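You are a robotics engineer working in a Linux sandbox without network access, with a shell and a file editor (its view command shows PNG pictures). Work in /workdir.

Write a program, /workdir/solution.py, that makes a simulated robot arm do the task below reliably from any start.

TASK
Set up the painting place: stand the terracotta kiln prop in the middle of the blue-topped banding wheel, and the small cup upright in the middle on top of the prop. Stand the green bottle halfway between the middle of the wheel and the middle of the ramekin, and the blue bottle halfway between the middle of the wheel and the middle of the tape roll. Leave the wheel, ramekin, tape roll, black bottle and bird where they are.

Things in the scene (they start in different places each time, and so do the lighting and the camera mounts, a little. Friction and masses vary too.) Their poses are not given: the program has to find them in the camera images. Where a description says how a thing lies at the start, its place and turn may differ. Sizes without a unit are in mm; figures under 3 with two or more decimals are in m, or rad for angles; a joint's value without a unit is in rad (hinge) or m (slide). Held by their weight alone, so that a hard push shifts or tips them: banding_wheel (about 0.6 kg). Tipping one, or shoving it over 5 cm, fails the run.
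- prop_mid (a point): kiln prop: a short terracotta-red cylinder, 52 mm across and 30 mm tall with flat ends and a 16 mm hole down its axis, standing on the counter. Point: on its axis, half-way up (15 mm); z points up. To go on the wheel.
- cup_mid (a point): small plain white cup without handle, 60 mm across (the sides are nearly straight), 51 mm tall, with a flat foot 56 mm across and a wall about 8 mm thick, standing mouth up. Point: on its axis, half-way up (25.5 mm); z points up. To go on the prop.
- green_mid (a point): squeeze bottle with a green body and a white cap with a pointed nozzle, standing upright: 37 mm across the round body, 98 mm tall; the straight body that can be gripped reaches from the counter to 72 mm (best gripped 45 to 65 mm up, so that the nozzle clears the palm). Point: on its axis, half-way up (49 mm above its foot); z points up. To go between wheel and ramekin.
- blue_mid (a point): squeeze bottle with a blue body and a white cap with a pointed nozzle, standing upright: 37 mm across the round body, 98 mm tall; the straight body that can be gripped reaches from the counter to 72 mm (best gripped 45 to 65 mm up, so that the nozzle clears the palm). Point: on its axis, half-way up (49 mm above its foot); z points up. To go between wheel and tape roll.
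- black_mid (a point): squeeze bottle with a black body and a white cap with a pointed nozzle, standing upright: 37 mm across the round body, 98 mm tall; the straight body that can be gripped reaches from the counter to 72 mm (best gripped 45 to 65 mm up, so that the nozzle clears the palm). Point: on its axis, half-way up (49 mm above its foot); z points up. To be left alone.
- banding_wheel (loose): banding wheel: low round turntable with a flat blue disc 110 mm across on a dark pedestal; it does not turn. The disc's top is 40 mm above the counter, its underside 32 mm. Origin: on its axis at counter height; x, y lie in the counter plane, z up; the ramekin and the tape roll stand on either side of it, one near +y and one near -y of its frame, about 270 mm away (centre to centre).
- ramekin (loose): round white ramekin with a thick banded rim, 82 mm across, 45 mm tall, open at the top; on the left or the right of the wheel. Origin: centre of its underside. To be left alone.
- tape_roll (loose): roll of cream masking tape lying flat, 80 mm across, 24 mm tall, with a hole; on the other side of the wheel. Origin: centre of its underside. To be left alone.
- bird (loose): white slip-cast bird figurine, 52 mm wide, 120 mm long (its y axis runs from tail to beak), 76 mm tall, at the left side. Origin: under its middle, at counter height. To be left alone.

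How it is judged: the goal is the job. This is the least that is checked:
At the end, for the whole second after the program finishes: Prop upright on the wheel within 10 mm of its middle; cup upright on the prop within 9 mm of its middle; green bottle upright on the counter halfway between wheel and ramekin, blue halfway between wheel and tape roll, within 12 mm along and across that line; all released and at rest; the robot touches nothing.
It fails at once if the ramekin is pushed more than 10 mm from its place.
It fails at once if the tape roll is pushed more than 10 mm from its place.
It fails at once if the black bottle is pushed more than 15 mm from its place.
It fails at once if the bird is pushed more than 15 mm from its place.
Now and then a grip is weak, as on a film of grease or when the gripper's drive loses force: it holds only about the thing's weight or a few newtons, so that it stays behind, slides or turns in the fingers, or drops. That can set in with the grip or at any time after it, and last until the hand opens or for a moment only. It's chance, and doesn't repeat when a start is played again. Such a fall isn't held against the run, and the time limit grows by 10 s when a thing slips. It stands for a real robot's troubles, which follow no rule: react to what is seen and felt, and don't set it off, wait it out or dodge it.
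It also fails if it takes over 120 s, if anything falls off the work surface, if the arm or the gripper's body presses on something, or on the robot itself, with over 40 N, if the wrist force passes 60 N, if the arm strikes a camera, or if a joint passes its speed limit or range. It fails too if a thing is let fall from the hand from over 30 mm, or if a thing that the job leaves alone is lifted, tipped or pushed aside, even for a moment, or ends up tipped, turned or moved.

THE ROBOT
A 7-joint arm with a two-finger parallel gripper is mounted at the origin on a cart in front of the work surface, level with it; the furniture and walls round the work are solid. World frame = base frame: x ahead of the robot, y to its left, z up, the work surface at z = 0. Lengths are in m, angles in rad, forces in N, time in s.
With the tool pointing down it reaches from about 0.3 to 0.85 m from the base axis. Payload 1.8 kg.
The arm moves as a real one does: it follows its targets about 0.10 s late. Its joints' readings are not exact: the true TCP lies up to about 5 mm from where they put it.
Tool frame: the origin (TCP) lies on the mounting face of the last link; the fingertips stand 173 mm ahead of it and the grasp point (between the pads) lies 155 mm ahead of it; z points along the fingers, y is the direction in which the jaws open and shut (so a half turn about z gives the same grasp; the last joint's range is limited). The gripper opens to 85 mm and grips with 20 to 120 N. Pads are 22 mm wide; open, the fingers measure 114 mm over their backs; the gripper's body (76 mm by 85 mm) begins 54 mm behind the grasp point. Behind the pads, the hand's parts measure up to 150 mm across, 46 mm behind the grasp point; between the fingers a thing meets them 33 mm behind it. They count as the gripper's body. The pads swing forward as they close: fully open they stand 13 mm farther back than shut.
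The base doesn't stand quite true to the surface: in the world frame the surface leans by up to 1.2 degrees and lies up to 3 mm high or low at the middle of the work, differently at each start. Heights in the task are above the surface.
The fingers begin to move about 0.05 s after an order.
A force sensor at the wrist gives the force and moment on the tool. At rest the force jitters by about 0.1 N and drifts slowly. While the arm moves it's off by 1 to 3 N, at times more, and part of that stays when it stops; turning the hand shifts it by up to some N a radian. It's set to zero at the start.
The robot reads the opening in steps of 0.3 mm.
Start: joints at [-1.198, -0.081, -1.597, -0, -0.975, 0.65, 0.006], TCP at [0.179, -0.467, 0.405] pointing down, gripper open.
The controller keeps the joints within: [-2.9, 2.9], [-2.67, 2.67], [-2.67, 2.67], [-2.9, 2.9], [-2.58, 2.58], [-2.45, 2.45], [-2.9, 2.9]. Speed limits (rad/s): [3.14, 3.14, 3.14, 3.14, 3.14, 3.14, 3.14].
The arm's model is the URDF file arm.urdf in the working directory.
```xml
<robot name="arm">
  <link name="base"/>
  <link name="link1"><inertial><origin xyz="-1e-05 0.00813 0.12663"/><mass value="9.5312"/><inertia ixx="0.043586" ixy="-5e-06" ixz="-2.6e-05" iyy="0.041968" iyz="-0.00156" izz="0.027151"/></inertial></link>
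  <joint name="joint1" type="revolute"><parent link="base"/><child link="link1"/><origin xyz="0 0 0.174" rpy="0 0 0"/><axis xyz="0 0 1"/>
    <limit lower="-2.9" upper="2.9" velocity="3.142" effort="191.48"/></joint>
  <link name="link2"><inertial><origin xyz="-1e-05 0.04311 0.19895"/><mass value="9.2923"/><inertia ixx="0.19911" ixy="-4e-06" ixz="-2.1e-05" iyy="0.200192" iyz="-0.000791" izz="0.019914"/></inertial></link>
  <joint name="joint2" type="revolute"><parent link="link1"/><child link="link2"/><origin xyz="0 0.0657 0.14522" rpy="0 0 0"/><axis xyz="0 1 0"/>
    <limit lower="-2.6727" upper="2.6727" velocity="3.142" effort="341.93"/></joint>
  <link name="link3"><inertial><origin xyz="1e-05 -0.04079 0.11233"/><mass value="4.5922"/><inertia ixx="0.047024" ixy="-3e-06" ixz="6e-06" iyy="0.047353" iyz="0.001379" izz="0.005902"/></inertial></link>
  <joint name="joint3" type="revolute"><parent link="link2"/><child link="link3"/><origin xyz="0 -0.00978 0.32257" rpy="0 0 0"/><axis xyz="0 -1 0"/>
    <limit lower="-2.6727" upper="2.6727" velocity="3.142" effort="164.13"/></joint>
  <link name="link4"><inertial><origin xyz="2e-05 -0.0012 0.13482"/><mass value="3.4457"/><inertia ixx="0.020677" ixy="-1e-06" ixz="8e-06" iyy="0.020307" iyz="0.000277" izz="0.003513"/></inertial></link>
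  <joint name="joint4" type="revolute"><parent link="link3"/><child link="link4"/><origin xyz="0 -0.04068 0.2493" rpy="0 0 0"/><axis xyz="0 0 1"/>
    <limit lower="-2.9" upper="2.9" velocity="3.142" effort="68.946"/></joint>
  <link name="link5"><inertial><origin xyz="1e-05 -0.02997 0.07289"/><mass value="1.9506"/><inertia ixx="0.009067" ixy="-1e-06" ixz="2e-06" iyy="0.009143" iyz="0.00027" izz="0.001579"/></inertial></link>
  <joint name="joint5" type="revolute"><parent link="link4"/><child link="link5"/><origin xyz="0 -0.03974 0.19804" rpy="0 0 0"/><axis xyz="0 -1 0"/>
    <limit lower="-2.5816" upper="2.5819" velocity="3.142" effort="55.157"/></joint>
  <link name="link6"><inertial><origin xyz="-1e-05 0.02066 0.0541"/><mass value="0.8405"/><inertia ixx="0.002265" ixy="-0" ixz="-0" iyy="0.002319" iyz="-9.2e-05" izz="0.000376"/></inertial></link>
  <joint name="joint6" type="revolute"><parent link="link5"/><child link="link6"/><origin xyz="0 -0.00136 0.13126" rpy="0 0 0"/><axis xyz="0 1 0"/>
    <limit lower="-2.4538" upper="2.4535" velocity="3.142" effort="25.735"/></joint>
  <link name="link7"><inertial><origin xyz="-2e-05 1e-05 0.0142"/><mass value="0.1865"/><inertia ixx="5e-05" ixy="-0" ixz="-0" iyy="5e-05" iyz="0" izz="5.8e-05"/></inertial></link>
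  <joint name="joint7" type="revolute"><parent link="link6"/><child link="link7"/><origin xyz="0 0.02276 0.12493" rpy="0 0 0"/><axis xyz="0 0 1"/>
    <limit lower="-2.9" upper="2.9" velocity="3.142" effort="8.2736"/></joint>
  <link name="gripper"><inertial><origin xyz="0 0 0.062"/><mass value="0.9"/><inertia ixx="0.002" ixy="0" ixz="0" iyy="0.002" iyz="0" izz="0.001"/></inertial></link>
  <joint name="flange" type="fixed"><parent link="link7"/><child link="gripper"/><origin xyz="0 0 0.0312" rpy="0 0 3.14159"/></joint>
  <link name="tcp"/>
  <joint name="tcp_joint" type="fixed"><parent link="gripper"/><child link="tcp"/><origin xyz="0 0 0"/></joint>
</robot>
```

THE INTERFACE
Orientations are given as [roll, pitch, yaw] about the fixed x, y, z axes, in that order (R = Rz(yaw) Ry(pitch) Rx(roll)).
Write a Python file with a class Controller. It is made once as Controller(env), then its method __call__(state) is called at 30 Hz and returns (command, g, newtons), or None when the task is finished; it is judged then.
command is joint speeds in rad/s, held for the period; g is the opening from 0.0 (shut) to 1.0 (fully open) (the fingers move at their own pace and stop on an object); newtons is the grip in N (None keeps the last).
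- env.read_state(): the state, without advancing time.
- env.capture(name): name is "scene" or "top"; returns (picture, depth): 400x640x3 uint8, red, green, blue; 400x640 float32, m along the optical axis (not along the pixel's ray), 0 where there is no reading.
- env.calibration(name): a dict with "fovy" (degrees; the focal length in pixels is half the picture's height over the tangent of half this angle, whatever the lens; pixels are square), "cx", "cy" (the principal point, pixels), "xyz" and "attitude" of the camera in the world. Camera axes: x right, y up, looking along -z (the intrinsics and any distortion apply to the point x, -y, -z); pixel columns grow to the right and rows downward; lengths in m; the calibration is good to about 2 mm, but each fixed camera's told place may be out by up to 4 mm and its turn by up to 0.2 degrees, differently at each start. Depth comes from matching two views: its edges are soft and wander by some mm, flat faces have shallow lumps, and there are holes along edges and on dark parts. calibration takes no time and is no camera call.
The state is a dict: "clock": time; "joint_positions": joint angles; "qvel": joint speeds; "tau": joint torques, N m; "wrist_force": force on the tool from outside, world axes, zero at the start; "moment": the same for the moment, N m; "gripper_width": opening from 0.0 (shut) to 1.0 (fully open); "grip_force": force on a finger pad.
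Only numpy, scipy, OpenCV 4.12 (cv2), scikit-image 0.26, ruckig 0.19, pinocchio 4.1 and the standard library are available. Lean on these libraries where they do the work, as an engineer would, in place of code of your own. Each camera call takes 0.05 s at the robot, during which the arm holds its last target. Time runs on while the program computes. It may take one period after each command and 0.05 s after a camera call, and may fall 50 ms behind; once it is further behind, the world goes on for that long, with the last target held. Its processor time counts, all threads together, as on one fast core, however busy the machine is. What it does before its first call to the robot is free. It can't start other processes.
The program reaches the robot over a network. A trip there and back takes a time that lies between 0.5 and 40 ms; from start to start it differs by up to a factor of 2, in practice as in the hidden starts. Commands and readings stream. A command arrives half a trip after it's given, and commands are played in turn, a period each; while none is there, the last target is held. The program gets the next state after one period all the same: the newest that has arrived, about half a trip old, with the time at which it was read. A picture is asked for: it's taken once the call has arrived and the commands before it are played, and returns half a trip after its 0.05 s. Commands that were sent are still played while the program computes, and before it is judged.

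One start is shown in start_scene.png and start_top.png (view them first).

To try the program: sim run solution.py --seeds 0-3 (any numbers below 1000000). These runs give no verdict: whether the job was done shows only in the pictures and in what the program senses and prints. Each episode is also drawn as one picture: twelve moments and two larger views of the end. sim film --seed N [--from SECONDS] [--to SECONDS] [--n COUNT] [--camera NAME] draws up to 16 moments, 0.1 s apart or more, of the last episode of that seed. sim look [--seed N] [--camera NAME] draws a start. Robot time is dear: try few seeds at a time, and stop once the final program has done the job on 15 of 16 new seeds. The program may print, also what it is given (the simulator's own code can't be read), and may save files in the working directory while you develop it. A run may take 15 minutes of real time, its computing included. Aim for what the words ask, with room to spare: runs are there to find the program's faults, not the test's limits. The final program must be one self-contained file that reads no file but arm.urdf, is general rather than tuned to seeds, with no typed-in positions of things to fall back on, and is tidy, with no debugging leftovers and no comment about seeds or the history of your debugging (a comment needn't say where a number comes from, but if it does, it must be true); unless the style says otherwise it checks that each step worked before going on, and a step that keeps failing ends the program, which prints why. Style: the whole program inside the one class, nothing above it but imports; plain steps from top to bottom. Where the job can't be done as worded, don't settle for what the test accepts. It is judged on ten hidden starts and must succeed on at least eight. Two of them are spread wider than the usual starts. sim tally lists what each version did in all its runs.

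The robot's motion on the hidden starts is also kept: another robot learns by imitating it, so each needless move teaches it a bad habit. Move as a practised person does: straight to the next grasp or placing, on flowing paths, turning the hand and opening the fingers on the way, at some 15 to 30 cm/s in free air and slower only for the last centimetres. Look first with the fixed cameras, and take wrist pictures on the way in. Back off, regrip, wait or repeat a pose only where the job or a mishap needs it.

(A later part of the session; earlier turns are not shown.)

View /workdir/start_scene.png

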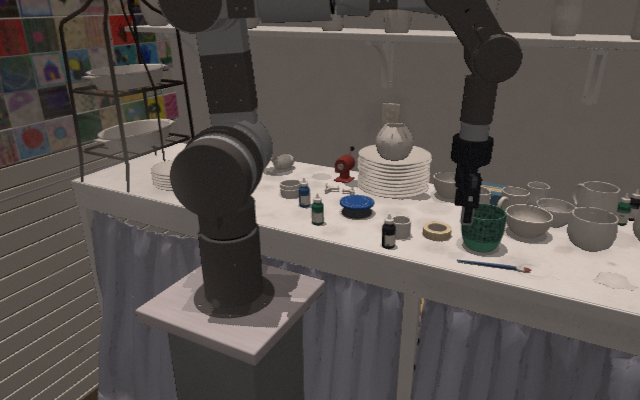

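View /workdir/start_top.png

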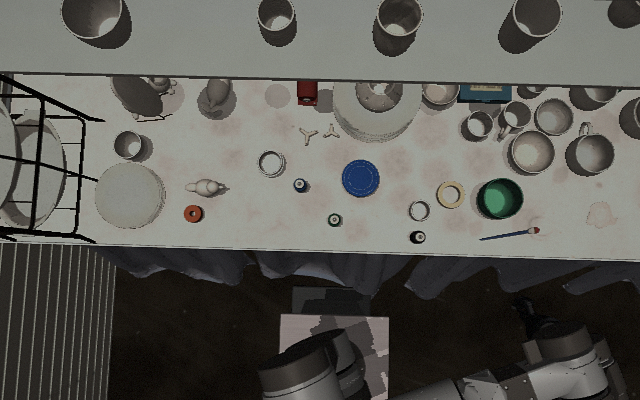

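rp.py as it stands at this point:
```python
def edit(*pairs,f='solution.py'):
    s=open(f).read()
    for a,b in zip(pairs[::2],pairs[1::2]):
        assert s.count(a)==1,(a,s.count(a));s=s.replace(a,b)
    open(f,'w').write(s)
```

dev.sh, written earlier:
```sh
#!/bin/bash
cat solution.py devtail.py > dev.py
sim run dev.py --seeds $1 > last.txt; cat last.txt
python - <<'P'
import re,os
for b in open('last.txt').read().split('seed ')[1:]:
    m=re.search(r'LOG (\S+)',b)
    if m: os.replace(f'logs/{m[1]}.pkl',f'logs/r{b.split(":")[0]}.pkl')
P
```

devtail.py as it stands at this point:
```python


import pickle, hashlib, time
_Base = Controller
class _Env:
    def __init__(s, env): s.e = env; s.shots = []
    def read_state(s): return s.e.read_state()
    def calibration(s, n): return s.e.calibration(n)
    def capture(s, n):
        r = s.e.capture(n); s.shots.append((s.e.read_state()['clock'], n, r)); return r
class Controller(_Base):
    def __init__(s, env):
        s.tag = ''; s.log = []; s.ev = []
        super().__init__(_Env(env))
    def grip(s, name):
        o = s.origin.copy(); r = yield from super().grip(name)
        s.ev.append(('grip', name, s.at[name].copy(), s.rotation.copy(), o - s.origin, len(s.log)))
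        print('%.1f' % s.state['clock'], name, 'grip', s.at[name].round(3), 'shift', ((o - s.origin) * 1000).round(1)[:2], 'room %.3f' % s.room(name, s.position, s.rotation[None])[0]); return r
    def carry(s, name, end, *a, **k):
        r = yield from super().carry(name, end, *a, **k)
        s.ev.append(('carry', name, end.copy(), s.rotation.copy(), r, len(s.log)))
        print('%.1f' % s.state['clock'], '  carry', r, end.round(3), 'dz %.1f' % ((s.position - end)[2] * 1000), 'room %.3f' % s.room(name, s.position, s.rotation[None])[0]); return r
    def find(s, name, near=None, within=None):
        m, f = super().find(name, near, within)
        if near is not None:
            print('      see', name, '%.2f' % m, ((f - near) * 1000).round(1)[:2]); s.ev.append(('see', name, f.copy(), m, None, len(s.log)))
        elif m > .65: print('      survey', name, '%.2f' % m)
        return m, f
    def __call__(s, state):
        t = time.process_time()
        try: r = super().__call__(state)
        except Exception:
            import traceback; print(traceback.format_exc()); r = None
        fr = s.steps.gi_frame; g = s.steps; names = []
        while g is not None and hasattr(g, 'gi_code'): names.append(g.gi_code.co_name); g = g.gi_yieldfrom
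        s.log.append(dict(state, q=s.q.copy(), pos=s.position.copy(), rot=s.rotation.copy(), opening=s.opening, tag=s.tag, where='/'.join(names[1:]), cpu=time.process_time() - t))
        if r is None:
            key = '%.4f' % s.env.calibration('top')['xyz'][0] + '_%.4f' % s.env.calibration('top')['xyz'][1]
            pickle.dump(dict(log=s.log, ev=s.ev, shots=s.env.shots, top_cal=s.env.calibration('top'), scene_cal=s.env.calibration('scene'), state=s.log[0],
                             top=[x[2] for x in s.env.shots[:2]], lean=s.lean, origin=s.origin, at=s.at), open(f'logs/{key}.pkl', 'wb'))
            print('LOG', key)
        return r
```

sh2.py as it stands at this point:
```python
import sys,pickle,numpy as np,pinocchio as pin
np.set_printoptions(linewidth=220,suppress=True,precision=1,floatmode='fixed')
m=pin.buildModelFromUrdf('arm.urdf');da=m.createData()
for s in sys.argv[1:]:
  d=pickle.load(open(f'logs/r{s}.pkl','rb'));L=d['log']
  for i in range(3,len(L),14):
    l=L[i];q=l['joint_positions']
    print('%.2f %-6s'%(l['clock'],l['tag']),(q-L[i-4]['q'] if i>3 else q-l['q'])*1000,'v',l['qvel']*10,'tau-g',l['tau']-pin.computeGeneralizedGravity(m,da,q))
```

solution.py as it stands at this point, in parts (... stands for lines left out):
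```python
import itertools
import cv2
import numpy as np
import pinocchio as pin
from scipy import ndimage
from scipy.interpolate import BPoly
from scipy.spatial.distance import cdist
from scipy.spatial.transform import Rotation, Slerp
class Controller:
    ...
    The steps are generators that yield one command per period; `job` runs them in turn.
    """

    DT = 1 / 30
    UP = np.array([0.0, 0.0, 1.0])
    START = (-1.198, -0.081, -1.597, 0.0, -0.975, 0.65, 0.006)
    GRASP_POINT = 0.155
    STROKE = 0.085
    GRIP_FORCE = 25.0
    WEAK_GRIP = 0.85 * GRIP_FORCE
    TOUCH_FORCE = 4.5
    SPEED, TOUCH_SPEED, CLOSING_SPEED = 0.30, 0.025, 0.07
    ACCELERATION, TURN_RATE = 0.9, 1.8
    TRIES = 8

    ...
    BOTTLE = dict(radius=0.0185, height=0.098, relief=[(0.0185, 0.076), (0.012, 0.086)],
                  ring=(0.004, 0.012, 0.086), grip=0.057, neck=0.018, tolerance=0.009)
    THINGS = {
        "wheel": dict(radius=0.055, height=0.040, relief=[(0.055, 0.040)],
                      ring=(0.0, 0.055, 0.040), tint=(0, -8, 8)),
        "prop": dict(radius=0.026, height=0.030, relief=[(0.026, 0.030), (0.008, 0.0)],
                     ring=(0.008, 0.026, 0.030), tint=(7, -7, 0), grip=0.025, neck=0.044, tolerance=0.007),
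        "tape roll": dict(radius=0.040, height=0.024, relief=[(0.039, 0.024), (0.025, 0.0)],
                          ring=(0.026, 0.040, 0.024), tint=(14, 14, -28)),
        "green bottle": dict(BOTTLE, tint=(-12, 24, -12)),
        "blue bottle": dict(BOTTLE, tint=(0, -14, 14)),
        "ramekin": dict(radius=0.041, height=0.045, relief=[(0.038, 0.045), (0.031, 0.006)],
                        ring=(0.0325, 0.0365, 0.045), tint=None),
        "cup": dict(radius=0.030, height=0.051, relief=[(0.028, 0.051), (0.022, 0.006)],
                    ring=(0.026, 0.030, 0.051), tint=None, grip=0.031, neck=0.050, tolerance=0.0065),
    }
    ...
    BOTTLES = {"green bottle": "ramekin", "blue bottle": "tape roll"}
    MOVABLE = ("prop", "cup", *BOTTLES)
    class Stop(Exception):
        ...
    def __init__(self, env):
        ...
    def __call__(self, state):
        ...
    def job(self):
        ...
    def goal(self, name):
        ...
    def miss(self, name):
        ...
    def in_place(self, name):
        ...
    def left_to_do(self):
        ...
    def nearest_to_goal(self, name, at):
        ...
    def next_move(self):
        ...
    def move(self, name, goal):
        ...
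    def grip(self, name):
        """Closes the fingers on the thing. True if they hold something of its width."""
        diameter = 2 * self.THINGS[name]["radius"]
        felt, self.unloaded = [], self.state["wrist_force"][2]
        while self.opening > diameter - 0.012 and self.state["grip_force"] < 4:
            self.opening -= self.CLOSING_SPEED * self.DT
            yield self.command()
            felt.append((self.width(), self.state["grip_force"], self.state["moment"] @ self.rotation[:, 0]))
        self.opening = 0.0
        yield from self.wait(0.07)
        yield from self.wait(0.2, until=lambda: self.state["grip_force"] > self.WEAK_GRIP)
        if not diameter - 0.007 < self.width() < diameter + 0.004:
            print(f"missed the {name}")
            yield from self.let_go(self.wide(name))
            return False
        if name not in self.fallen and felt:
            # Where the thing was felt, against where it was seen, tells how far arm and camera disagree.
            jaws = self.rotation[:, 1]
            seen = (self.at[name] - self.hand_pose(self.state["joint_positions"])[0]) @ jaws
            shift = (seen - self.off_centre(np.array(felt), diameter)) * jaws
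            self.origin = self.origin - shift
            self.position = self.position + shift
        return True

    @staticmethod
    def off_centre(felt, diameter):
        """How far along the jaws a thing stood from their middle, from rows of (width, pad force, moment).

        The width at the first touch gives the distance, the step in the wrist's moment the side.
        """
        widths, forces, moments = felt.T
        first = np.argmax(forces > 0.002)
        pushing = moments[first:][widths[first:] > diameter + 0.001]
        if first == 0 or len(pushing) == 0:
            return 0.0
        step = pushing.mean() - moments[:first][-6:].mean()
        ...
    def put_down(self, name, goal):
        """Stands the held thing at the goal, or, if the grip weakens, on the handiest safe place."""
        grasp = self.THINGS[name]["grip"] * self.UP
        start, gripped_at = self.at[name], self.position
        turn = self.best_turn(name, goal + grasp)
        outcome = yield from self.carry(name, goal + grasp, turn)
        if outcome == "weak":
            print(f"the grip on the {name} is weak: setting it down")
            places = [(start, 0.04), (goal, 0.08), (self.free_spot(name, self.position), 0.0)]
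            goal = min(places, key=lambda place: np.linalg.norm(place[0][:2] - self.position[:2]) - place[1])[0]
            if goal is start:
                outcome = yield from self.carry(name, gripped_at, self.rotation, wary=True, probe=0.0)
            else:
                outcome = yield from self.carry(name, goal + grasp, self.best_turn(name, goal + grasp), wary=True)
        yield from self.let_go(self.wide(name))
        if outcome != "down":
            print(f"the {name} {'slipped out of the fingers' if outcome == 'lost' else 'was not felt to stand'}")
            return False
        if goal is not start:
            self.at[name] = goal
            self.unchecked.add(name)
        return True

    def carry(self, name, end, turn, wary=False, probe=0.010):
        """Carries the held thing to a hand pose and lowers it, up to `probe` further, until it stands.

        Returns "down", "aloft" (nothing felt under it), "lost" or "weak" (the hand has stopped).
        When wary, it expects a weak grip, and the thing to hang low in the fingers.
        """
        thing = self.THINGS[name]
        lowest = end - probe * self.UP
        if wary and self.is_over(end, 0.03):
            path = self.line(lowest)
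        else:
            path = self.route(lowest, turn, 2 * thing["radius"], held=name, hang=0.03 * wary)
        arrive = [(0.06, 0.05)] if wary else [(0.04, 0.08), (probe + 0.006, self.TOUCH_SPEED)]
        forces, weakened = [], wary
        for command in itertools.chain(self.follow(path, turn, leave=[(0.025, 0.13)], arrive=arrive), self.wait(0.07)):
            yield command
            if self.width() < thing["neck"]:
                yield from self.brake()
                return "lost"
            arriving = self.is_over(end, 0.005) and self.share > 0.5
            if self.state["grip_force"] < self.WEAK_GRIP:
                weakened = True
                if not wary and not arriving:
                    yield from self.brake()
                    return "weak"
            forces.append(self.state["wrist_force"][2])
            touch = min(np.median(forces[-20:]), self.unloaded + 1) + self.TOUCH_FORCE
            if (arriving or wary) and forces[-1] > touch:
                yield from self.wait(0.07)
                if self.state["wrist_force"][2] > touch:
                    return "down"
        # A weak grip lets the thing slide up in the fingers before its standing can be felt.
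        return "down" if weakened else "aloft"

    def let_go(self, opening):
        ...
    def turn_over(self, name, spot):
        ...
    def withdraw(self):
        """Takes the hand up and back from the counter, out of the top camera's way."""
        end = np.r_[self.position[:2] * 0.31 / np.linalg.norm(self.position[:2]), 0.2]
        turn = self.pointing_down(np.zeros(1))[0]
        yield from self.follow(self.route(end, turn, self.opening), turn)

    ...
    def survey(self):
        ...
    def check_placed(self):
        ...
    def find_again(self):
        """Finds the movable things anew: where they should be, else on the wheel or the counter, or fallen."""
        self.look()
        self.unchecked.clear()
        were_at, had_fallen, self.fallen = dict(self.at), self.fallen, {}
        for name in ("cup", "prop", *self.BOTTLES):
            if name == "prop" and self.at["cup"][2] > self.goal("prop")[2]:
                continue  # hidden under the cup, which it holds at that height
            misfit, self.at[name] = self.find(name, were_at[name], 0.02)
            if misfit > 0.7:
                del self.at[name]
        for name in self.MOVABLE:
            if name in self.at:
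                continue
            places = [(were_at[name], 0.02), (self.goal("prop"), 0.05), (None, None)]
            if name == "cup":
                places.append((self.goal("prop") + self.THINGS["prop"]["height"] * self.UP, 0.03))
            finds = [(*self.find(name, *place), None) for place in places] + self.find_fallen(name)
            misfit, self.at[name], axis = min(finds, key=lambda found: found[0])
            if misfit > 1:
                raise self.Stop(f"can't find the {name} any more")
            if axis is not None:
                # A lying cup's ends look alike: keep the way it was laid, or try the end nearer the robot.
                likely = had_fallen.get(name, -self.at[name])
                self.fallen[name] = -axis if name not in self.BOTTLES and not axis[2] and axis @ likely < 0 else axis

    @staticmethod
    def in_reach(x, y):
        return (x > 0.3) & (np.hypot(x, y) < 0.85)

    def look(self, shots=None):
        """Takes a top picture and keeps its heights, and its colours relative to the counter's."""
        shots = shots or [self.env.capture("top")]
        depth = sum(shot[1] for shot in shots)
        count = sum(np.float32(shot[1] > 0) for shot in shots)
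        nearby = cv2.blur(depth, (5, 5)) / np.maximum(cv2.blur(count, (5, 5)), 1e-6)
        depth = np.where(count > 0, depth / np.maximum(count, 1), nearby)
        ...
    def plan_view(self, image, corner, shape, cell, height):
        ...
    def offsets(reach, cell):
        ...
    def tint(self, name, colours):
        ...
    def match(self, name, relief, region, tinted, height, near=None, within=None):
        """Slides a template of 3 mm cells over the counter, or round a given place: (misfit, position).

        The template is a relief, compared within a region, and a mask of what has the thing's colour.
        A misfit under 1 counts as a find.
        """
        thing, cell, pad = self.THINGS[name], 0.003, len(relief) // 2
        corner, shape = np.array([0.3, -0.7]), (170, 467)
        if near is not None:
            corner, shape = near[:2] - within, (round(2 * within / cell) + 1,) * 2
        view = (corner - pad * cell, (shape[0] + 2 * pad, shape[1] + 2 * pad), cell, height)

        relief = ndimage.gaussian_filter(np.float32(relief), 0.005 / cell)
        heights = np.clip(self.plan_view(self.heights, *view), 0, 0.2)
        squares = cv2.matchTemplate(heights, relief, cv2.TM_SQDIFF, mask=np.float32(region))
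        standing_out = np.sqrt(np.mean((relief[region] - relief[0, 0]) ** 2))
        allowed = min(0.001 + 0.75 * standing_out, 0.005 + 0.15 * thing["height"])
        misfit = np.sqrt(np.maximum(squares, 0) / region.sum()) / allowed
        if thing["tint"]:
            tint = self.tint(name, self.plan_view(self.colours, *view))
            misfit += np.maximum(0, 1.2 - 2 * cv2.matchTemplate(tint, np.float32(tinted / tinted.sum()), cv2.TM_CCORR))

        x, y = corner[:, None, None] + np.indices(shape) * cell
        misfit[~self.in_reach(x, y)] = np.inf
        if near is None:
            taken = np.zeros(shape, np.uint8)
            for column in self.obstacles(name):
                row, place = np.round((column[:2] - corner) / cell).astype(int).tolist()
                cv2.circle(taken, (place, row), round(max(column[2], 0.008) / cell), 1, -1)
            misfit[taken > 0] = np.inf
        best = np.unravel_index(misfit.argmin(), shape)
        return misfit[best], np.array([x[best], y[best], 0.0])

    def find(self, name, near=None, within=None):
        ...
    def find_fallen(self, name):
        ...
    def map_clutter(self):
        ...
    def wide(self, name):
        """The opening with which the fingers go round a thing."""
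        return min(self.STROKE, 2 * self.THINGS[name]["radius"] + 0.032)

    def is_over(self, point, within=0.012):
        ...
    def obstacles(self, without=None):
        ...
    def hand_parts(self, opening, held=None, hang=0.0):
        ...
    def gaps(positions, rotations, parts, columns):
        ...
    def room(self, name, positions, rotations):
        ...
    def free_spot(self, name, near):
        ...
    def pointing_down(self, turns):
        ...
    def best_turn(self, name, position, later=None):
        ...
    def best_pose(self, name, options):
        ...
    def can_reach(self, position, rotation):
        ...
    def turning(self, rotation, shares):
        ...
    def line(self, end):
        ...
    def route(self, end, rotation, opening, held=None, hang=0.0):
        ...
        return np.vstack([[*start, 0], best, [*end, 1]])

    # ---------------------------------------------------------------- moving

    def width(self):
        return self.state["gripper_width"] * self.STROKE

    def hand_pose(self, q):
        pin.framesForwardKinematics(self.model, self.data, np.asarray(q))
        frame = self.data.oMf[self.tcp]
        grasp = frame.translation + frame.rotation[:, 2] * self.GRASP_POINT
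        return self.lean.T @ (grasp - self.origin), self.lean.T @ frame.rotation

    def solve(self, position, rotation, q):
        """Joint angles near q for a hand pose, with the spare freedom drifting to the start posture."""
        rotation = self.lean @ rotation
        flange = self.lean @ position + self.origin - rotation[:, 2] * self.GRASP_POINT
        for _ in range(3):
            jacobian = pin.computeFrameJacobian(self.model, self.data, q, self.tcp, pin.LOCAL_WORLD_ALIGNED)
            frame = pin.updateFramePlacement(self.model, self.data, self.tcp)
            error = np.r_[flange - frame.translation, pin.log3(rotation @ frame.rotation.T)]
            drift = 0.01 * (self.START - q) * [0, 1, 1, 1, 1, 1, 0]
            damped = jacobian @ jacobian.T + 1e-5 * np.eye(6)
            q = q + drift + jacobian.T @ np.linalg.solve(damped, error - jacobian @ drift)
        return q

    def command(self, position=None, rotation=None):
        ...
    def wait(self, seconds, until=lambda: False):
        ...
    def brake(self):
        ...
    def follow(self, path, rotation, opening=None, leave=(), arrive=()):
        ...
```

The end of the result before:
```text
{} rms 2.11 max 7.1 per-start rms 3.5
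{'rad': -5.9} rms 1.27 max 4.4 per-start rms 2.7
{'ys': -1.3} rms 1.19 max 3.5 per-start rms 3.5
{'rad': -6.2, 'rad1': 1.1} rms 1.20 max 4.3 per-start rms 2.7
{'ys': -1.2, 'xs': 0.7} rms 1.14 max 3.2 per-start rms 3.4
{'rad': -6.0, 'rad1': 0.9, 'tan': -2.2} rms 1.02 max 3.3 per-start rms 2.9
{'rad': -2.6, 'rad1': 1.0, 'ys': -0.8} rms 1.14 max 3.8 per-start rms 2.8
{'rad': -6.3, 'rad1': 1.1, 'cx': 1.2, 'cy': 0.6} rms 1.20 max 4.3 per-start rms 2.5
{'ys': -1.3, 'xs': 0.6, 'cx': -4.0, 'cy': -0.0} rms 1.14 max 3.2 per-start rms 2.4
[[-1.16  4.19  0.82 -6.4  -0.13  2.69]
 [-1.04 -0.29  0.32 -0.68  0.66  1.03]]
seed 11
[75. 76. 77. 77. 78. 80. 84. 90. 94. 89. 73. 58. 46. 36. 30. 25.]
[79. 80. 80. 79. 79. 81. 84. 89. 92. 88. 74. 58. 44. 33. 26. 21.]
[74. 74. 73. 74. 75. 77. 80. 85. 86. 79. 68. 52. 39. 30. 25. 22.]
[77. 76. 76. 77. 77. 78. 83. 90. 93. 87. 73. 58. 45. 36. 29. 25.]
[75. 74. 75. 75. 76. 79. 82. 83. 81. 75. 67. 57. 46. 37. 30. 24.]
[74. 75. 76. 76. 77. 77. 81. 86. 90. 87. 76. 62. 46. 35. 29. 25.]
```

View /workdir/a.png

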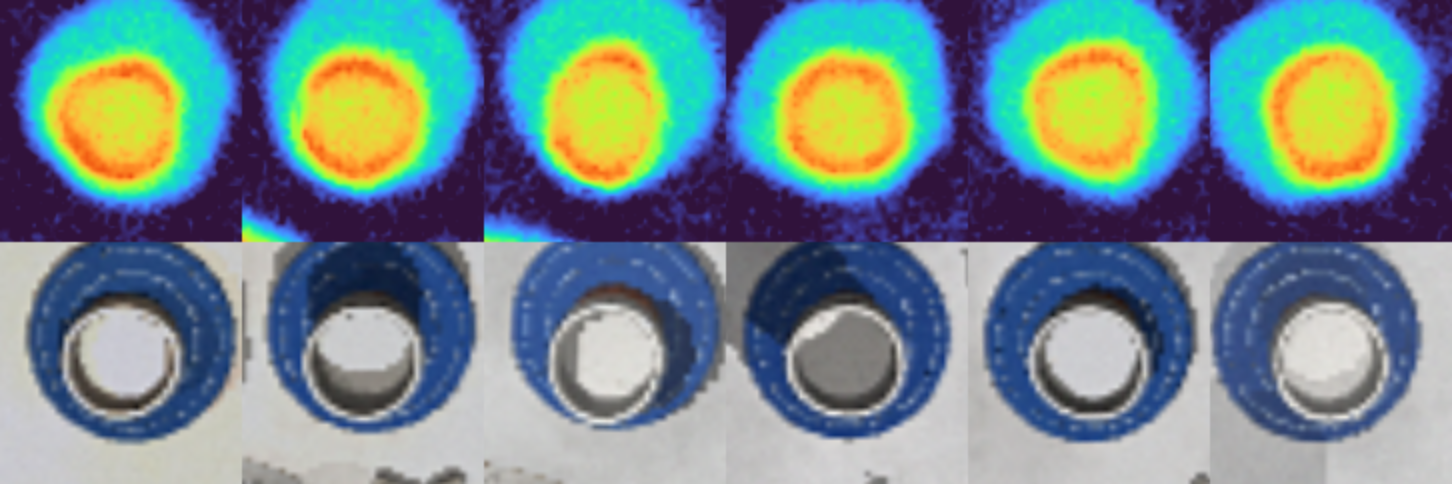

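```bash
cd /workdir; python - <<'E'
from rp import edit
edit('''    STROKE = 0.085
''','''    SHORTFALL = 0.006  # how much nearer the base axis the grasp point lies than the joints put it
    STROKE = 0.085
''',
'''        grasp = frame.translation + frame.rotation[:, 2] * self.GRASP_POINT
''','''        grasp = frame.translation + frame.rotation[:, 2] * self.GRASP_POINT
        grasp -= self.SHORTFALL * self.outwards(grasp)
''',
'''        flange = self.lean @ position + self.origin - rotation[:, 2] * self.GRASP_POINT
''','''        grasp = self.lean @ position + self.origin
        flange = grasp + self.SHORTFALL * self.outwards(grasp) - rotation[:, 2] * self.GRASP_POINT
''',
'''    def hand_pose(self, q):''','''    @staticmethod
    def outwards(point):
        """The level direction from the base axis to a point."""
        return np.r_[point[:2], 0] / np.linalg.norm(point[:2])

    def hand_pose(self, q):''',
'''        end = np.r_[self.position[:2] * 0.31 / np.linalg.norm(self.position[:2]), 0.2]
''','''        end = 0.31 * self.outwards(self.position) + 0.2 * self.UP
''',
'''        relief = ndimage.gaussian_filter(np.float32(relief), 0.005 / cell)
''','''        step = np.ptp(relief)
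        relief = ndimage.gaussian_filter(np.float32(relief), 0.005 / cell)
''',
'0.005 + 0.15 * thing["height"])','0.006 + 0.16 * step)',
'''self.at["cup"][2] > self.goal("prop")[2]:''','''"cup" in self.at and self.at["cup"][2] > self.goal("prop")[2]:''',
'''            if misfit > 0.7:
''','''            if misfit > 0.85:
''',
'''        start, gripped_at = self.at[name], self.position
''','''        jaws, gripped_at = self.rotation[:, 1], self.position
        start = self.at[name] = self.at[name] + ((gripped_at - self.at[name]) @ jaws) * jaws  # centred by the jaws
''',
'["radius"] + 0.032)','["radius"] + 0.036)',
'''        yield from self.wait(0.07)
        yield from self.wait(0.2, until''','''        yield from self.wait(0.07)
        yield from self.wait(0.2, until''')
edit('''        fr = s.steps''','''        if r is not None and s.held and s.held in DROPS and s.share > DROPS[s.held] and s.position[2] > .06:
            s.dropping = 7; del DROPS[s.held]; print('FORCED DROP', s.held, s.position.round(3))
        if r is not None and s.dropping:
            s.dropping -= 1; r = (r[0], 1.0, r[2])
        fr = s.steps''',
"s.log = [];","s.held = None; s.dropping = 0; s.log = [];",
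"        r = yield from super().carry(name, end, *a, **k)\n","        s.held = name; s.share = 0\n        r = yield from super().carry(name, end, *a, **k)\n        s.held = None\n",
"    def find(s,","""    def find_fallen(s, name):
        r = super().find_fallen(name); print('      fallen?', name, [(round(float(m), 2), p.round(3), a.round(2)) for m, p, a in sorted(r, key=lambda x: x[0])[:2]]); return r
    def find(s,""",
"        elif m > .65:","        elif m > .65 or s.log:",f='devtail.py')
edit('cat solution.py devtail.py > dev.py','(cat solution.py; echo; echo "DROPS = dict(${2})"; cat devtail.py) > dev.py',f='dev.sh')
E
python fake.py data/s[01].pkl;  time ./dev.sh 14-16 "{'green bottle':.3}"
```

```text
done: prop 0.0 mm off, cup 0.0 mm off, green bottle 0.0 mm off, blue bottle 0.0 mm off
data/s0.pkl 20.4 vq [0.624 0.948 0.871 0.013 0.487 0.445 1.916] qmin [-1.198 -0.617 -2.081 -0.    -1.212  0.359 -0.408] cpu [0.013 0.015 0.016 0.267]
done: prop 0.0 mm off, cup 0.0 mm off, green bottle 0.0 mm off, blue bottle 0.0 mm off
data/s1.pkl 20.7 vq [0.648 0.932 0.889 0.018 0.475 0.414 1.211] qmin [-1.198 -0.59  -2.06  -0.011 -1.205  0.343 -0.474] cpu [0.013 0.016 0.02  0.252]
seed 14: ran (24.0 s, 0.17 s of it while the program computed)
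  peaks (forces smoothed over 0.04 s; joint_speed as a share of its limit): {'wrist_N': 20.29, 'joint_speed': 0.62}
  printed:
    3.0 green bottle grip [ 0.432 -0.205  0.   ] shift [-0.3 -0.1] room 0.022
    3.2   carry weak [0.546 0.145 0.057] dz 6.0 room 0.022
    the grip on the green bottle is weak: setting it down
    FORCED DROP green bottle [ 0.432 -0.206  0.061]
    3.6   carry down [ 0.432 -0.206  0.057] dz 0.0 room 0.022
    4.6 green bottle grip [ 0.432 -0.206  0.   ] shift [-0.3 -0.1] room 0.022
    7.2   carry down [0.546 0.145 0.057] dz -4.0 room 0.022
          see green bottle 0.38 [3.  1.5]
    9.7 blue bottle grip [0.426 0.247 0.   ] shift [1.6 2. ] room 0.020
    12.4   carry down [ 0.585 -0.123  0.057] dz -3.8 room 0.022
    14.8 prop grip [ 0.48  -0.087  0.   ] shift [-0.9 -0.2] room 0.022
    16.5   carry down [0.565 0.011 0.065] dz -3.0 room 0.010
          see blue bottle 0.33 [1.5 0. ]
    18.9 cup grip [0.436 0.139 0.   ] shift [-1.1 -0.4] room 0.022
    20.9   carry down [0.565 0.011 0.101] dz -4.5 room 0.019
          see cup 0.54 [4. 0.]
          see green bottle 0.52 [-0.5 -1.5]
          see blue bottle 0.38 [0. 0.]
    done: prop 0.0 mm off, cup 4.0 mm off, green bottle 2.5 mm off, blue bottle 1.5 mm off
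    LOG 0.3248_0.0599
seed 15: ran (28.65 s, 1.92 s of it while the program computed)
  peaks (forces smoothed over 0.04 s; joint_speed as a share of its limit): {'wrist_N': 18.33, 'joint_speed': 0.79}
  printed:
    3.0 blue bottle grip [ 0.454 -0.207  0.   ] shift [-0.5 -0.2] room 0.022
    4.8   carry down [ 0.557 -0.117  0.057] dz -3.9 room 0.022
          see blue bottle 0.48 [ 2. -1.]
    8.1 green bottle grip [0.447 0.267 0.   ] shift [1.5 0.6] room 0.021
    FORCED DROP green bottle [0.501 0.227 0.112]
    9.0   carry weak [0.606 0.145 0.057] dz 54.6 room 0.022
    the grip on the green bottle is weak: setting it down
    9.4   carry lost [0.522 0.2   0.057] dz 35.2 room 0.022
    the green bottle slipped out of the fingers
          see cup 0.51 [0. 0.]
          see prop 0.49 [0. 0.]
          see green bottle 3.38 [ 29.  -11.5]
          see blue bottle 0.54 [0. 0.]
          see green bottle 3.38 [ 29.  -11.5]
          see green bottle 3.59 [-31.5  23. ]
          survey green bottle 1.32
          fallen? green bottle [(0.46, array([0.525, 0.143, 0.   ]), array([ 0.1 , -0.99,  0.  ])), (0.48, array([0.525, 0.146, 0.   ]), array([ 0.31, -0.95,  0.  ]))]
    the green bottle has fallen over
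    14.3 green bottle grip [0.525 0.143 0.   ] shift [0. 0.] room 0.022
    16.6   carry down [0.521 0.149 0.057] dz -6.9 room 0.022
          see cup 0.41 [0. 0.]
          see prop 0.53 [-2. -2.]
          see green bottle 3.32 [-27.  26.]
          see blue bottle 0.62 [ 0. -0.]
          see green bottle 3.32 [-27.  26.]
          see green bottle 3.49 [-10.5 -23.5]
          survey green bottle 1.35
          fallen? green bottle [(0.36, array([0.444, 0.152, 0.   ]), array([-0.91, -0.41,  0.  ])), (0.52, array([0.444, 0.152, 0.   ]), array([-0.81, -0.59,  0.  ]))]
    the green bottle has fallen over
    missed the green bottle
    22.1 green bottle grip [0.444 0.152 0.   ] shift [0. 0.] room 0.012
          see cup 0.46 [0. 0.]
          see prop 0.50 [0. 0.]
          see green bottle 3.44 [-24.   28.5]
          see blue bottle 0.54 [0. 0.]
          see green bottle 3.44 [-24.   28.5]
          see green bottle 3.55 [-23.5  36.5]
          survey green bottle 1.23
          fallen? green bottle [(0.37, array([0.414, 0.209, 0.   ]), array([-0.81, -0.59,  0.  ])), (0.42, array([0.429, 0.218, 0.   ]), array([0.81, 0.59, 0.  ]))]
    the green bottle has fallen over
    27.4 green bottle grip [0.414 0.209 0.   ] shift [0. 0.] room 0.022
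    stopped: can't turn the green bottle upright from where it lies
    LOG 0.3360_0.0152
seed 16: ran (12.45 s, 1.38 s of it while the program computed)
  peaks (forces smoothed over 0.04 s; joint_speed as a share of its limit): {'wrist_N': 18.23, 'joint_speed': 0.81}
  printed:
    2.9 green bottle grip [ 0.388 -0.218  0.   ] shift [-1.7 -1. ] room 0.022
    FORCED DROP green bottle [ 0.464 -0.187  0.126]
    3.8   carry weak [ 0.55  -0.047  0.057] dz 71.1 room 0.022
    the grip on the green bottle is weak: setting it down
    4.4   carry lost [ 0.55  -0.047  0.057] dz 100.0 room 0.022
    the green bottle slipped out of the fingers
          see cup 0.50 [0.  0.5]
          see prop 0.33 [0. 0.]
          see green bottle 3.31 [16. 16.]
          see blue bottle 0.36 [0. 0.]
          see green bottle 3.31 [16. 16.]
          see green bottle 3.47 [-17.5 -28.5]
          survey green bottle 1.32
          fallen? green bottle [(0.63, array([ 0.468, -0.109,  0.   ]), array([0.91, 0.41, 0.  ])), (0.69, array([ 0.471, -0.109,  0.   ]), array([0.98, 0.21, 0.  ]))]
    the green bottle has fallen over
    missed the green bottle
    9.1 green bottle grip [ 0.468 -0.109  0.   ] shift [0. 0.] room -0.029
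          see cup 0.70 [ -5.5 -15. ]
          see prop 0.40 [0. 0.]
          see green bottle 1.27 [-24. -11.]
          see blue bottle 0.47 [-4.  0.]
          see green bottle 1.27 [-24. -11.]
          see green bottle 3.45 [-12.   -8.5]
          survey green bottle 1.27
          fallen? green bottle [(1.03, array([ 0.465, -0.118,  0.   ]), array([0.91, 0.41, 0.  ])), (1.05, array([ 0.459, -0.115,  0.   ]), array([0.31, 0.95, 0.  ]))]
    stopped: can't find the green bottle any more
    LOG 0.3429_0.0625
seed 14 drawn, picture: /workdir/pics/film_25_14.png
seed 15 drawn, picture: /workdir/pics/film_25_15.png
seed 16 drawn, picture: /workdir/pics/film_25_16.png
3 run

real	2m12.865s
user	0m0.093s
sys	0m0.037s
```

```bash
cd /workdir; sim film --seed 15 --from 12.5 --to 18 --n 12; sim film --seed 16 --from 3.2 --to 12 --n 12; cat > shots.py <<'E'
import pickle,sys,numpy as np,cv2
rows=[]
for s in sys.argv[1:]:
    d=pickle.load(open(f'logs/r{s}.pkl','rb'))
    for t,n,(im,dep) in d['shots'][1:]:
        a=cv2.resize(im[110:270,190:470],None,fx=2,fy=2,interpolation=cv2.INTER_CUBIC);cv2.putText(a,f'{s} {t:.1f}',(5,20),0,.7,(255,0,0),2);rows.append(a)
while len(rows)%3: rows.append(rows[0]*0)
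cv2.imwrite('a.png',np.vstack([np.hstack(rows[i:i+3]) for i in range(0,len(rows),3)])[...,::-1])
E
python shots.py 15 16
```

View /workdir/a.png

```text
picture: /workdir/pics/part_0_15.png
picture: /workdir/pics/part_1_16.png
```

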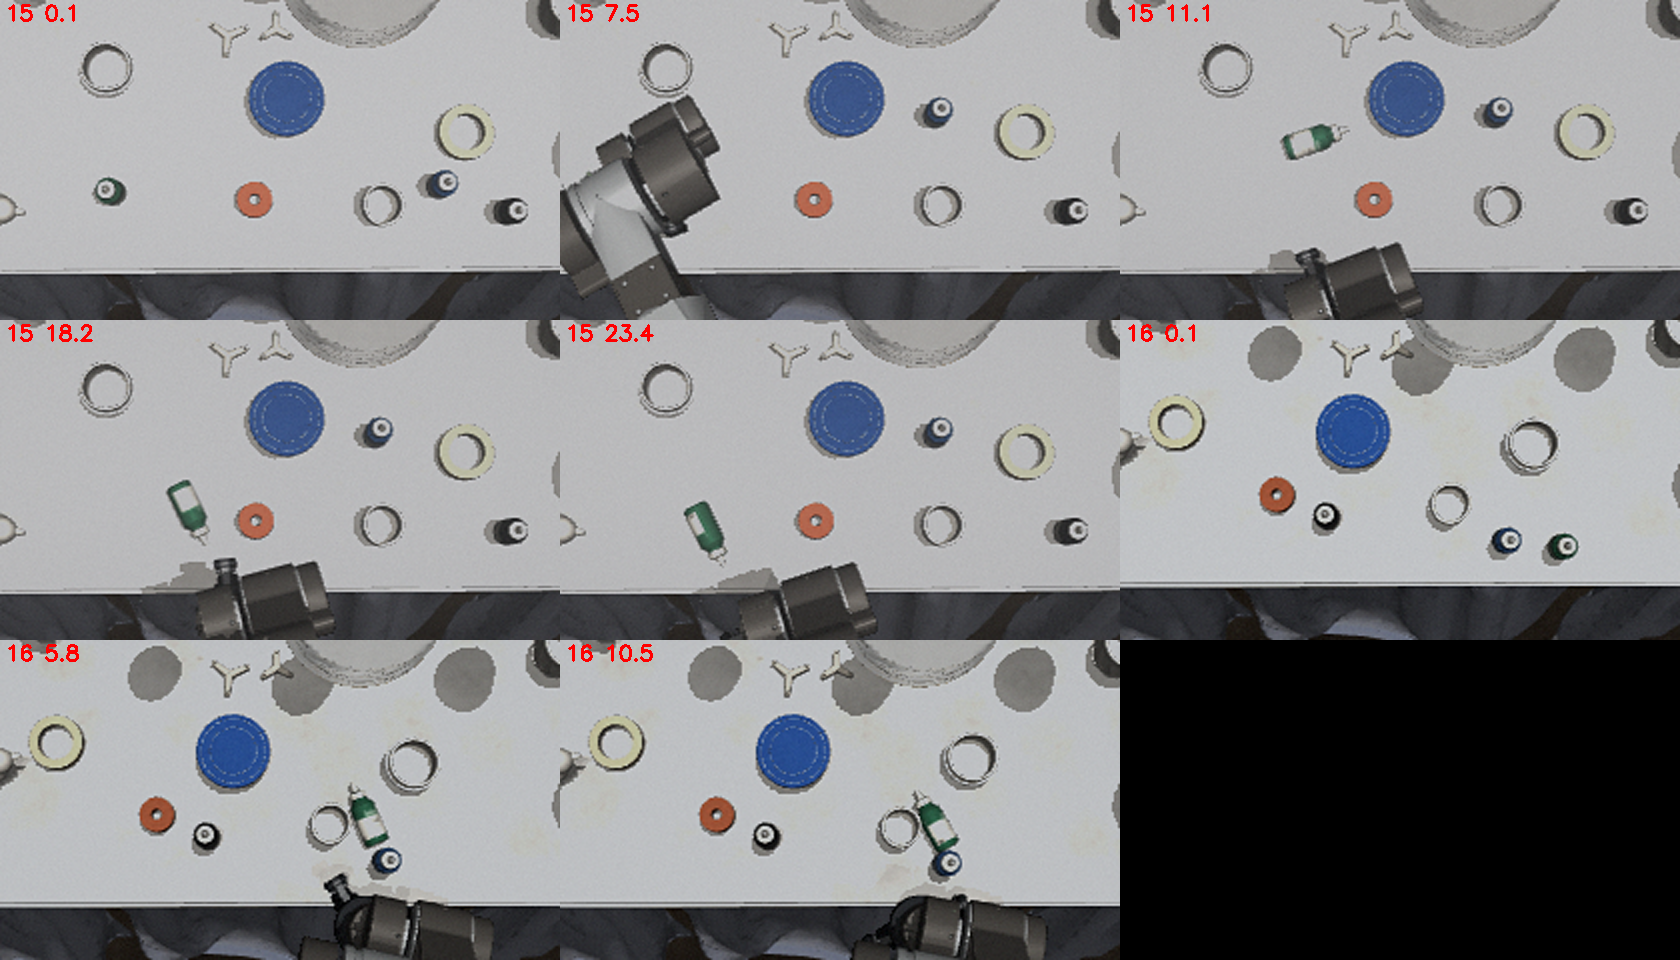

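View /workdir/pics/part_0_15.png

```bash
cd /workdir; python - <<'E'
import pickle,numpy as np
np.set_printoptions(precision=2,suppress=True,linewidth=200)
L=pickle.load(open('/workdir/logs/r15.pkl','rb'))['log']
for l in L[::2]:
    if 13.4<l['clock']<17.6 or 21<l['clock']<22.3: print('%.2f'%l['clock'],l['where'],(l['pos']*1000).round(),l['rot'][:,2],'%.1f %.1f'%(l['gripper_width']*85,l['grip_force']),l['wrist_force'].round(1))
print(L[-1]['q'],L[-1]['rot'])
E
```

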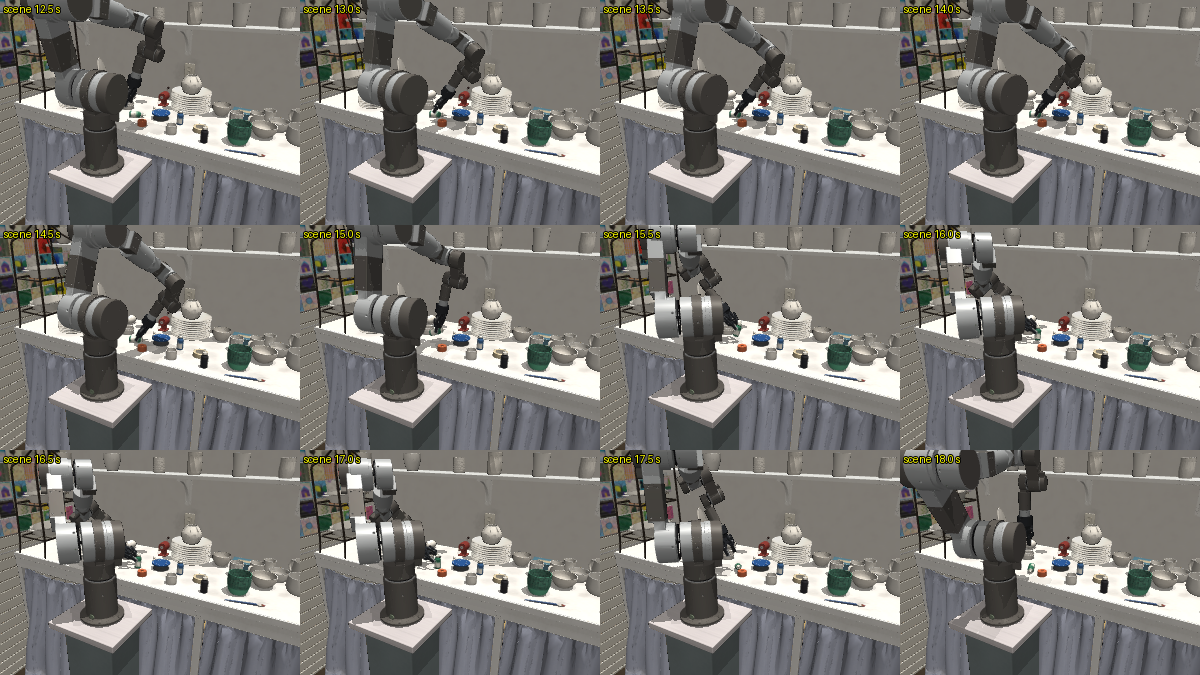

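```text
13.46 turn_over/follow [526. 135.  28.] [-0.05  0.5  -0.87] 73.0 0.0 [-0.3 -0.2  0.1]
13.53 turn_over/follow [526. 135.  28.] [-0.05  0.5  -0.87] 73.0 0.0 [-0.2  0.2 -0.9]
13.59 turn_over/wait [526. 135.  28.] [-0.05  0.5  -0.87] 73.0 0.0 [ 0.2 -0.3 -0.5]
13.66 turn_over/wait [526. 135.  28.] [-0.05  0.5  -0.87] 73.0 0.0 [ 0.  -0.2  0. ]
13.72 turn_over/grip/grip [526. 135.  28.] [-0.05  0.5  -0.87] 73.0 0.0 [ 0.4 -0.1  0.3]
13.79 turn_over/grip/grip [526. 135.  28.] [-0.05  0.5  -0.87] 69.3 0.0 [ 0.1 -0.1  0.2]
13.86 turn_over/grip/grip [526. 135.  28.] [-0.05  0.5  -0.87] 64.7 0.0 [ 0.  -0.1  0.1]
13.93 turn_over/grip/grip [526. 135.  28.] [-0.05  0.5  -0.87] 60.1 0.0 [0.1 0.2 0.5]
13.99 turn_over/grip/grip [526. 135.  28.] [-0.05  0.5  -0.87] 55.4 0.0 [ 0.1 -0.  -0. ]
14.06 turn_over/grip/grip [526. 135.  28.] [-0.05  0.5  -0.87] 50.8 0.0 [-0.   0.1  0.3]
14.12 turn_over/grip/grip [526. 135.  28.] [-0.05  0.5  -0.87] 46.1 0.0 [ 0.2 -0.1  0.2]
14.19 turn_over/grip/grip [526. 135.  28.] [-0.05  0.5  -0.87] 41.5 0.2 [ 0.3 -0.3  0.3]
14.26 turn_over/grip/grip/wait [526. 135.  28.] [-0.05  0.5  -0.87] 37.6 25.4 [ 0.1 -0.   2.2]
14.32 turn_over/carry/carry [526. 135.  28.] [-0.05  0.5  -0.87] 37.4 24.3 [ 0.5 -1.   2.8]
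14.39 turn_over/carry/carry [526. 135.  29.] [-0.05  0.5  -0.87] 37.4 24.2 [ 0.5 -0.2  2.1]
14.46 turn_over/carry/carry [526. 135.  33.] [-0.05  0.5  -0.87] 37.4 24.2 [ 0.2 -0.2  2.2]
14.53 turn_over/carry/carry [526. 135.  40.] [-0.05  0.5  -0.87] 37.4 24.1 [0.2 0.4 0.4]
14.59 turn_over/carry/carry [526. 135.  49.] [-0.05  0.5  -0.87] 37.4 24.2 [-0.2 -0.8 -3.2]
14.66 turn_over/carry/carry [526. 135.  58.] [-0.05  0.5  -0.87] 37.4 24.2 [ 0.2  0.2 -2. ]
14.72 turn_over/carry/carry [525. 136.  68.] [-0.05  0.47 -0.88] 37.4 24.2 [ 0.8 -0.8 -0.4]
14.79 turn_over/carry/carry [525. 137.  75.] [-0.04  0.37 -0.93] 37.4 24.2 [ 0.7 -1.3 -1.2]
14.86 turn_over/carry/carry [525. 138.  80.] [-0.02  0.24 -0.97] 37.4 24.2 [ 1.4 -3.8 -0.9]
14.93 turn_over/carry/carry [524. 139.  83.] [-0.01  0.11 -0.99] 37.4 24.2 [ 1.5 -3.2 -2.4]
14.99 turn_over/carry/carry [524. 140.  85.] [ 0.   -0.02 -1.  ] 37.4 24.2 [1.8 1.2 1.2]
15.06 turn_over/carry/carry [524. 141.  87.] [ 0.02 -0.15 -0.99] 37.4 24.2 [ 1.3 -0.6  0.9]
15.12 turn_over/carry/carry [524. 141.  89.] [ 0.03 -0.27 -0.96] 37.4 24.2 [ 2.4  0.4 -0.6]
15.19 turn_over/carry/carry [524. 142.  90.] [ 0.04 -0.39 -0.92] 37.4 24.2 [ 2.2  1.9 -0.4]
15.26 turn_over/carry/carry [523. 143.  92.] [ 0.05 -0.5  -0.86] 37.4 24.2 [ 0.7  0.3 -1.1]
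15.32 turn_over/carry/carry [523. 143.  94.] [ 0.06 -0.6  -0.8 ] 37.4 24.2 [ 0.4 -1.6 -0.2]
15.39 turn_over/carry/carry [523. 144.  95.] [ 0.07 -0.69 -0.72] 37.4 24.2 [1.  0.5 0.9]
15.46 turn_over/carry/carry [523. 145.  96.] [ 0.08 -0.78 -0.62] 37.4 24.2 [0.4 0.6 0.4]
15.53 turn_over/carry/carry [522. 147.  97.] [ 0.09 -0.85 -0.52] 37.4 24.2 [-0.1  0.7 -1.1]
15.59 turn_over/carry/carry [522. 148.  93.] [ 0.09 -0.86 -0.5 ] 37.4 24.2 [ 0.1 -0.7  2.1]
15.66 turn_over/carry/carry [521. 149.  88.] [ 0.09 -0.86 -0.5 ] 37.4 24.2 [-0.6  3.5 -2.7]
15.72 turn_over/carry/carry [521. 149.  82.] [ 0.09 -0.86 -0.5 ] 37.4 24.2 [-2.   0.8 -5.7]
15.79 turn_over/carry/carry [521. 149.  77.] [ 0.09 -0.86 -0.5 ] 37.4 24.2 [ 0.4 -0.4 -1.1]
15.86 turn_over/carry/carry [521. 149.  71.] [ 0.09 -0.86 -0.5 ] 37.4 24.2 [0.6 0.8 0.2]
15.93 turn_over/carry/carry [521. 149.  67.] [ 0.09 -0.86 -0.5 ] 37.4 24.2 [ 0.6  0.4 -0.4]
15.99 turn_over/carry/carry [521. 149.  63.] [ 0.09 -0.86 -0.5 ] 37.4 24.2 [-0.8 -2.2  0.2]
16.06 turn_over/carry/carry [521. 149.  61.] [ 0.09 -0.86 -0.5 ] 37.4 24.2 [-0.9 -1.  -1.1]
16.12 turn_over/carry/carry [521. 149.  59.] [ 0.09 -0.86 -0.5 ] 37.4 24.2 [ 0.1  0.  -2.2]
16.19 turn_over/carry/carry [521. 149.  58.] [ 0.09 -0.86 -0.5 ] 37.4 24.2 [ 0.4 -0.1 -2. ]
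16.26 turn_over/carry/carry [521. 149.  56.] [ 0.09 -0.86 -0.5 ] 37.4 24.2 [ 0.5  0.2 -1.3]
16.32 turn_over/carry/carry [521. 149.  54.] [ 0.09 -0.86 -0.5 ] 37.4 24.2 [ 0.8  0.6 -1.4]
16.39 turn_over/carry/carry [521. 149.  53.] [ 0.09 -0.86 -0.5 ] 37.4 24.2 [ 0.   0.4 -1.3]
16.46 turn_over/carry/carry [521. 149.  51.] [ 0.09 -0.86 -0.5 ] 37.4 24.2 [ 0.6 -0.2 -1.6]
16.52 turn_over/carry/carry/wait [521. 149.  50.] [ 0.09 -0.86 -0.5 ] 37.4 24.0 [0.7 0.3 3.7]
16.59 turn_over/let_go/wait [521. 149.  50.] [ 0.09 -0.86 -0.5 ] 37.4 24.3 [0.9 0.2 7.1]
16.66 turn_over/let_go/wait [521. 149.  50.] [ 0.09 -0.86 -0.5 ] 38.9 2.2 [ 1.1 -2.   6.5]
16.73 turn_over/let_go/wait [521. 149.  50.] [ 0.09 -0.86 -0.5 ] 48.2 0.0 [ 0.3  0.2 -0.1]
16.79 withdraw/follow [521. 149.  51.] [ 0.09 -0.86 -0.5 ] 58.0 0.0 [ 0.  -0.4 -0. ]
16.86 withdraw/follow [520. 149.  53.] [ 0.09 -0.86 -0.5 ] 67.5 0.0 [ 0.5 -0.4  0.2]
16.93 withdraw/follow [516. 147.  57.] [ 0.09 -0.86 -0.5 ] 73.0 0.0 [ 0.3 -0.3 -0.3]
16.99 withdraw/follow [508. 145.  62.] [ 0.09 -0.85 -0.51] 73.0 0.0 [ 1.6  0.3 -0.7]
17.06 withdraw/follow [496. 142.  70.] [ 0.09 -0.84 -0.54] 73.0 0.0 [ 1.6  0.7 -0.5]
17.12 withdraw/follow [482. 138.  79.] [ 0.08 -0.81 -0.59] 73.0 0.0 [ 2.1  1.1 -1.4]
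17.19 withdraw/follow [467. 133.  90.] [ 0.08 -0.75 -0.65] 73.0 0.0 [-0.6  1.4 -2.2]
17.26 withdraw/follow [451. 129. 101.] [ 0.07 -0.68 -0.73] 73.0 0.0 [-2.   0.6 -1.4]
17.32 withdraw/follow [435. 124. 112.] [ 0.06 -0.59 -0.81] 73.0 0.0 [-2.5 -0.5 -0.4]
17.39 withdraw/follow [419. 120. 124.] [ 0.05 -0.49 -0.87] 73.0 0.0 [-1.7 -0.2  0.4]
17.46 withdraw/follow [404. 115. 135.] [ 0.04 -0.38 -0.92] 73.0 0.0 [-1.5 -1.2 -0.3]
17.52 withdraw/follow [388. 111. 146.] [ 0.03 -0.27 -0.96] 73.0 0.0 [-0.  -0.8 -1.9]
17.59 withdraw/follow [372. 106. 157.] [ 0.02 -0.17 -0.99] 73.0 0.0 [ 1.2 -2.   0.7]
21.07 turn_over/grip/grip [437. 149.  27.] [ 0. -0. -1.] 69.3 0.0 [-0.5 -0.2 -0. ]
21.13 turn_over/grip/grip [437. 149.  27.] [ 0. -0. -1.] 64.7 0.0 [-1.  -0.6 -0.3]
21.20 turn_over/grip/grip [437. 149.  27.] [ 0. -0. -1.] 60.1 0.0 [-0.5 -0.4  0.3]
21.27 turn_over/grip/grip [437. 149.  27.] [ 0. -0. -1.] 55.4 0.0 [-0.7 -0.2  0.1]
21.33 turn_over/grip/grip [437. 149.  27.] [ 0. -0. -1.] 50.8 0.0 [-0.6 -0.5  0.3]
21.40 turn_over/grip/grip [437. 149.  27.] [ 0. -0. -1.] 46.1 0.0 [-0.8 -0.4  0.2]
21.47 turn_over/grip/grip [437. 149.  27.] [ 0. -0. -1.] 41.5 0.0 [-0.6 -0.3  0. ]
21.53 turn_over/grip/grip [437. 149.  27.] [ 0. -0. -1.] 36.9 0.0 [-0.5 -0.3  0. ]
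21.60 turn_over/grip/grip [437. 149.  27.] [ 0. -0. -1.] 32.2 0.0 [-0.5 -0.3 -0. ]
21.67 turn_over/grip/grip/wait [437. 149.  27.] [ 0. -0. -1.] 27.3 0.0 [-0.6 -0.4  0.3]
21.73 turn_over/grip/grip/wait [437. 149.  27.] [ 0. -0. -1.] 22.7 0.0 [-0.6 -0.2  0.1]
21.80 turn_over/grip/grip/wait [437. 149.  27.] [ 0. -0. -1.] 13.1 0.0 [-0.6 -0.3  0.1]
21.87 turn_over/grip/grip/wait [437. 149.  27.] [ 0. -0. -1.] 3.4 0.0 [-0.6 -0.4  0.3]
21.93 turn_over/grip/grip/let_go/wait [437. 149.  27.] [ 0. -0. -1.] 0.0 0.0 [-0.5 -0.3  0.3]
22.00 turn_over/grip/grip/let_go/wait [437. 149.  27.] [ 0. -0. -1.] 1.3 0.0 [-0.6 -0.2  0.3]
22.07 turn_over/grip/grip/let_go/wait [437. 149.  27.] [ 0. -0. -1.] 10.8 0.0 [-0.5 -0.2  0.4]
22.13 withdraw/follow [437. 149.  28.] [ 0. -0. -1.] 20.6 0.0 [-0.6 -0.3  0.4]
22.20 withdraw/follow [437. 149.  31.] [ 0. -0. -1.] 30.7 0.0 [-0.5 -0.2  0.4]
22.27 withdraw/follow [437. 149.  37.] [ 0. -0. -1.] 40.5 0.0 [-0.5 -0.5  0.4]
[ 0.28 -0.47 -2.46  0.3  -0.81 -0.14  2.61] [[-0.7  -0.59  0.4 ]
 [-0.51  0.81  0.29]
 [-0.5  -0.   -0.87]]
```

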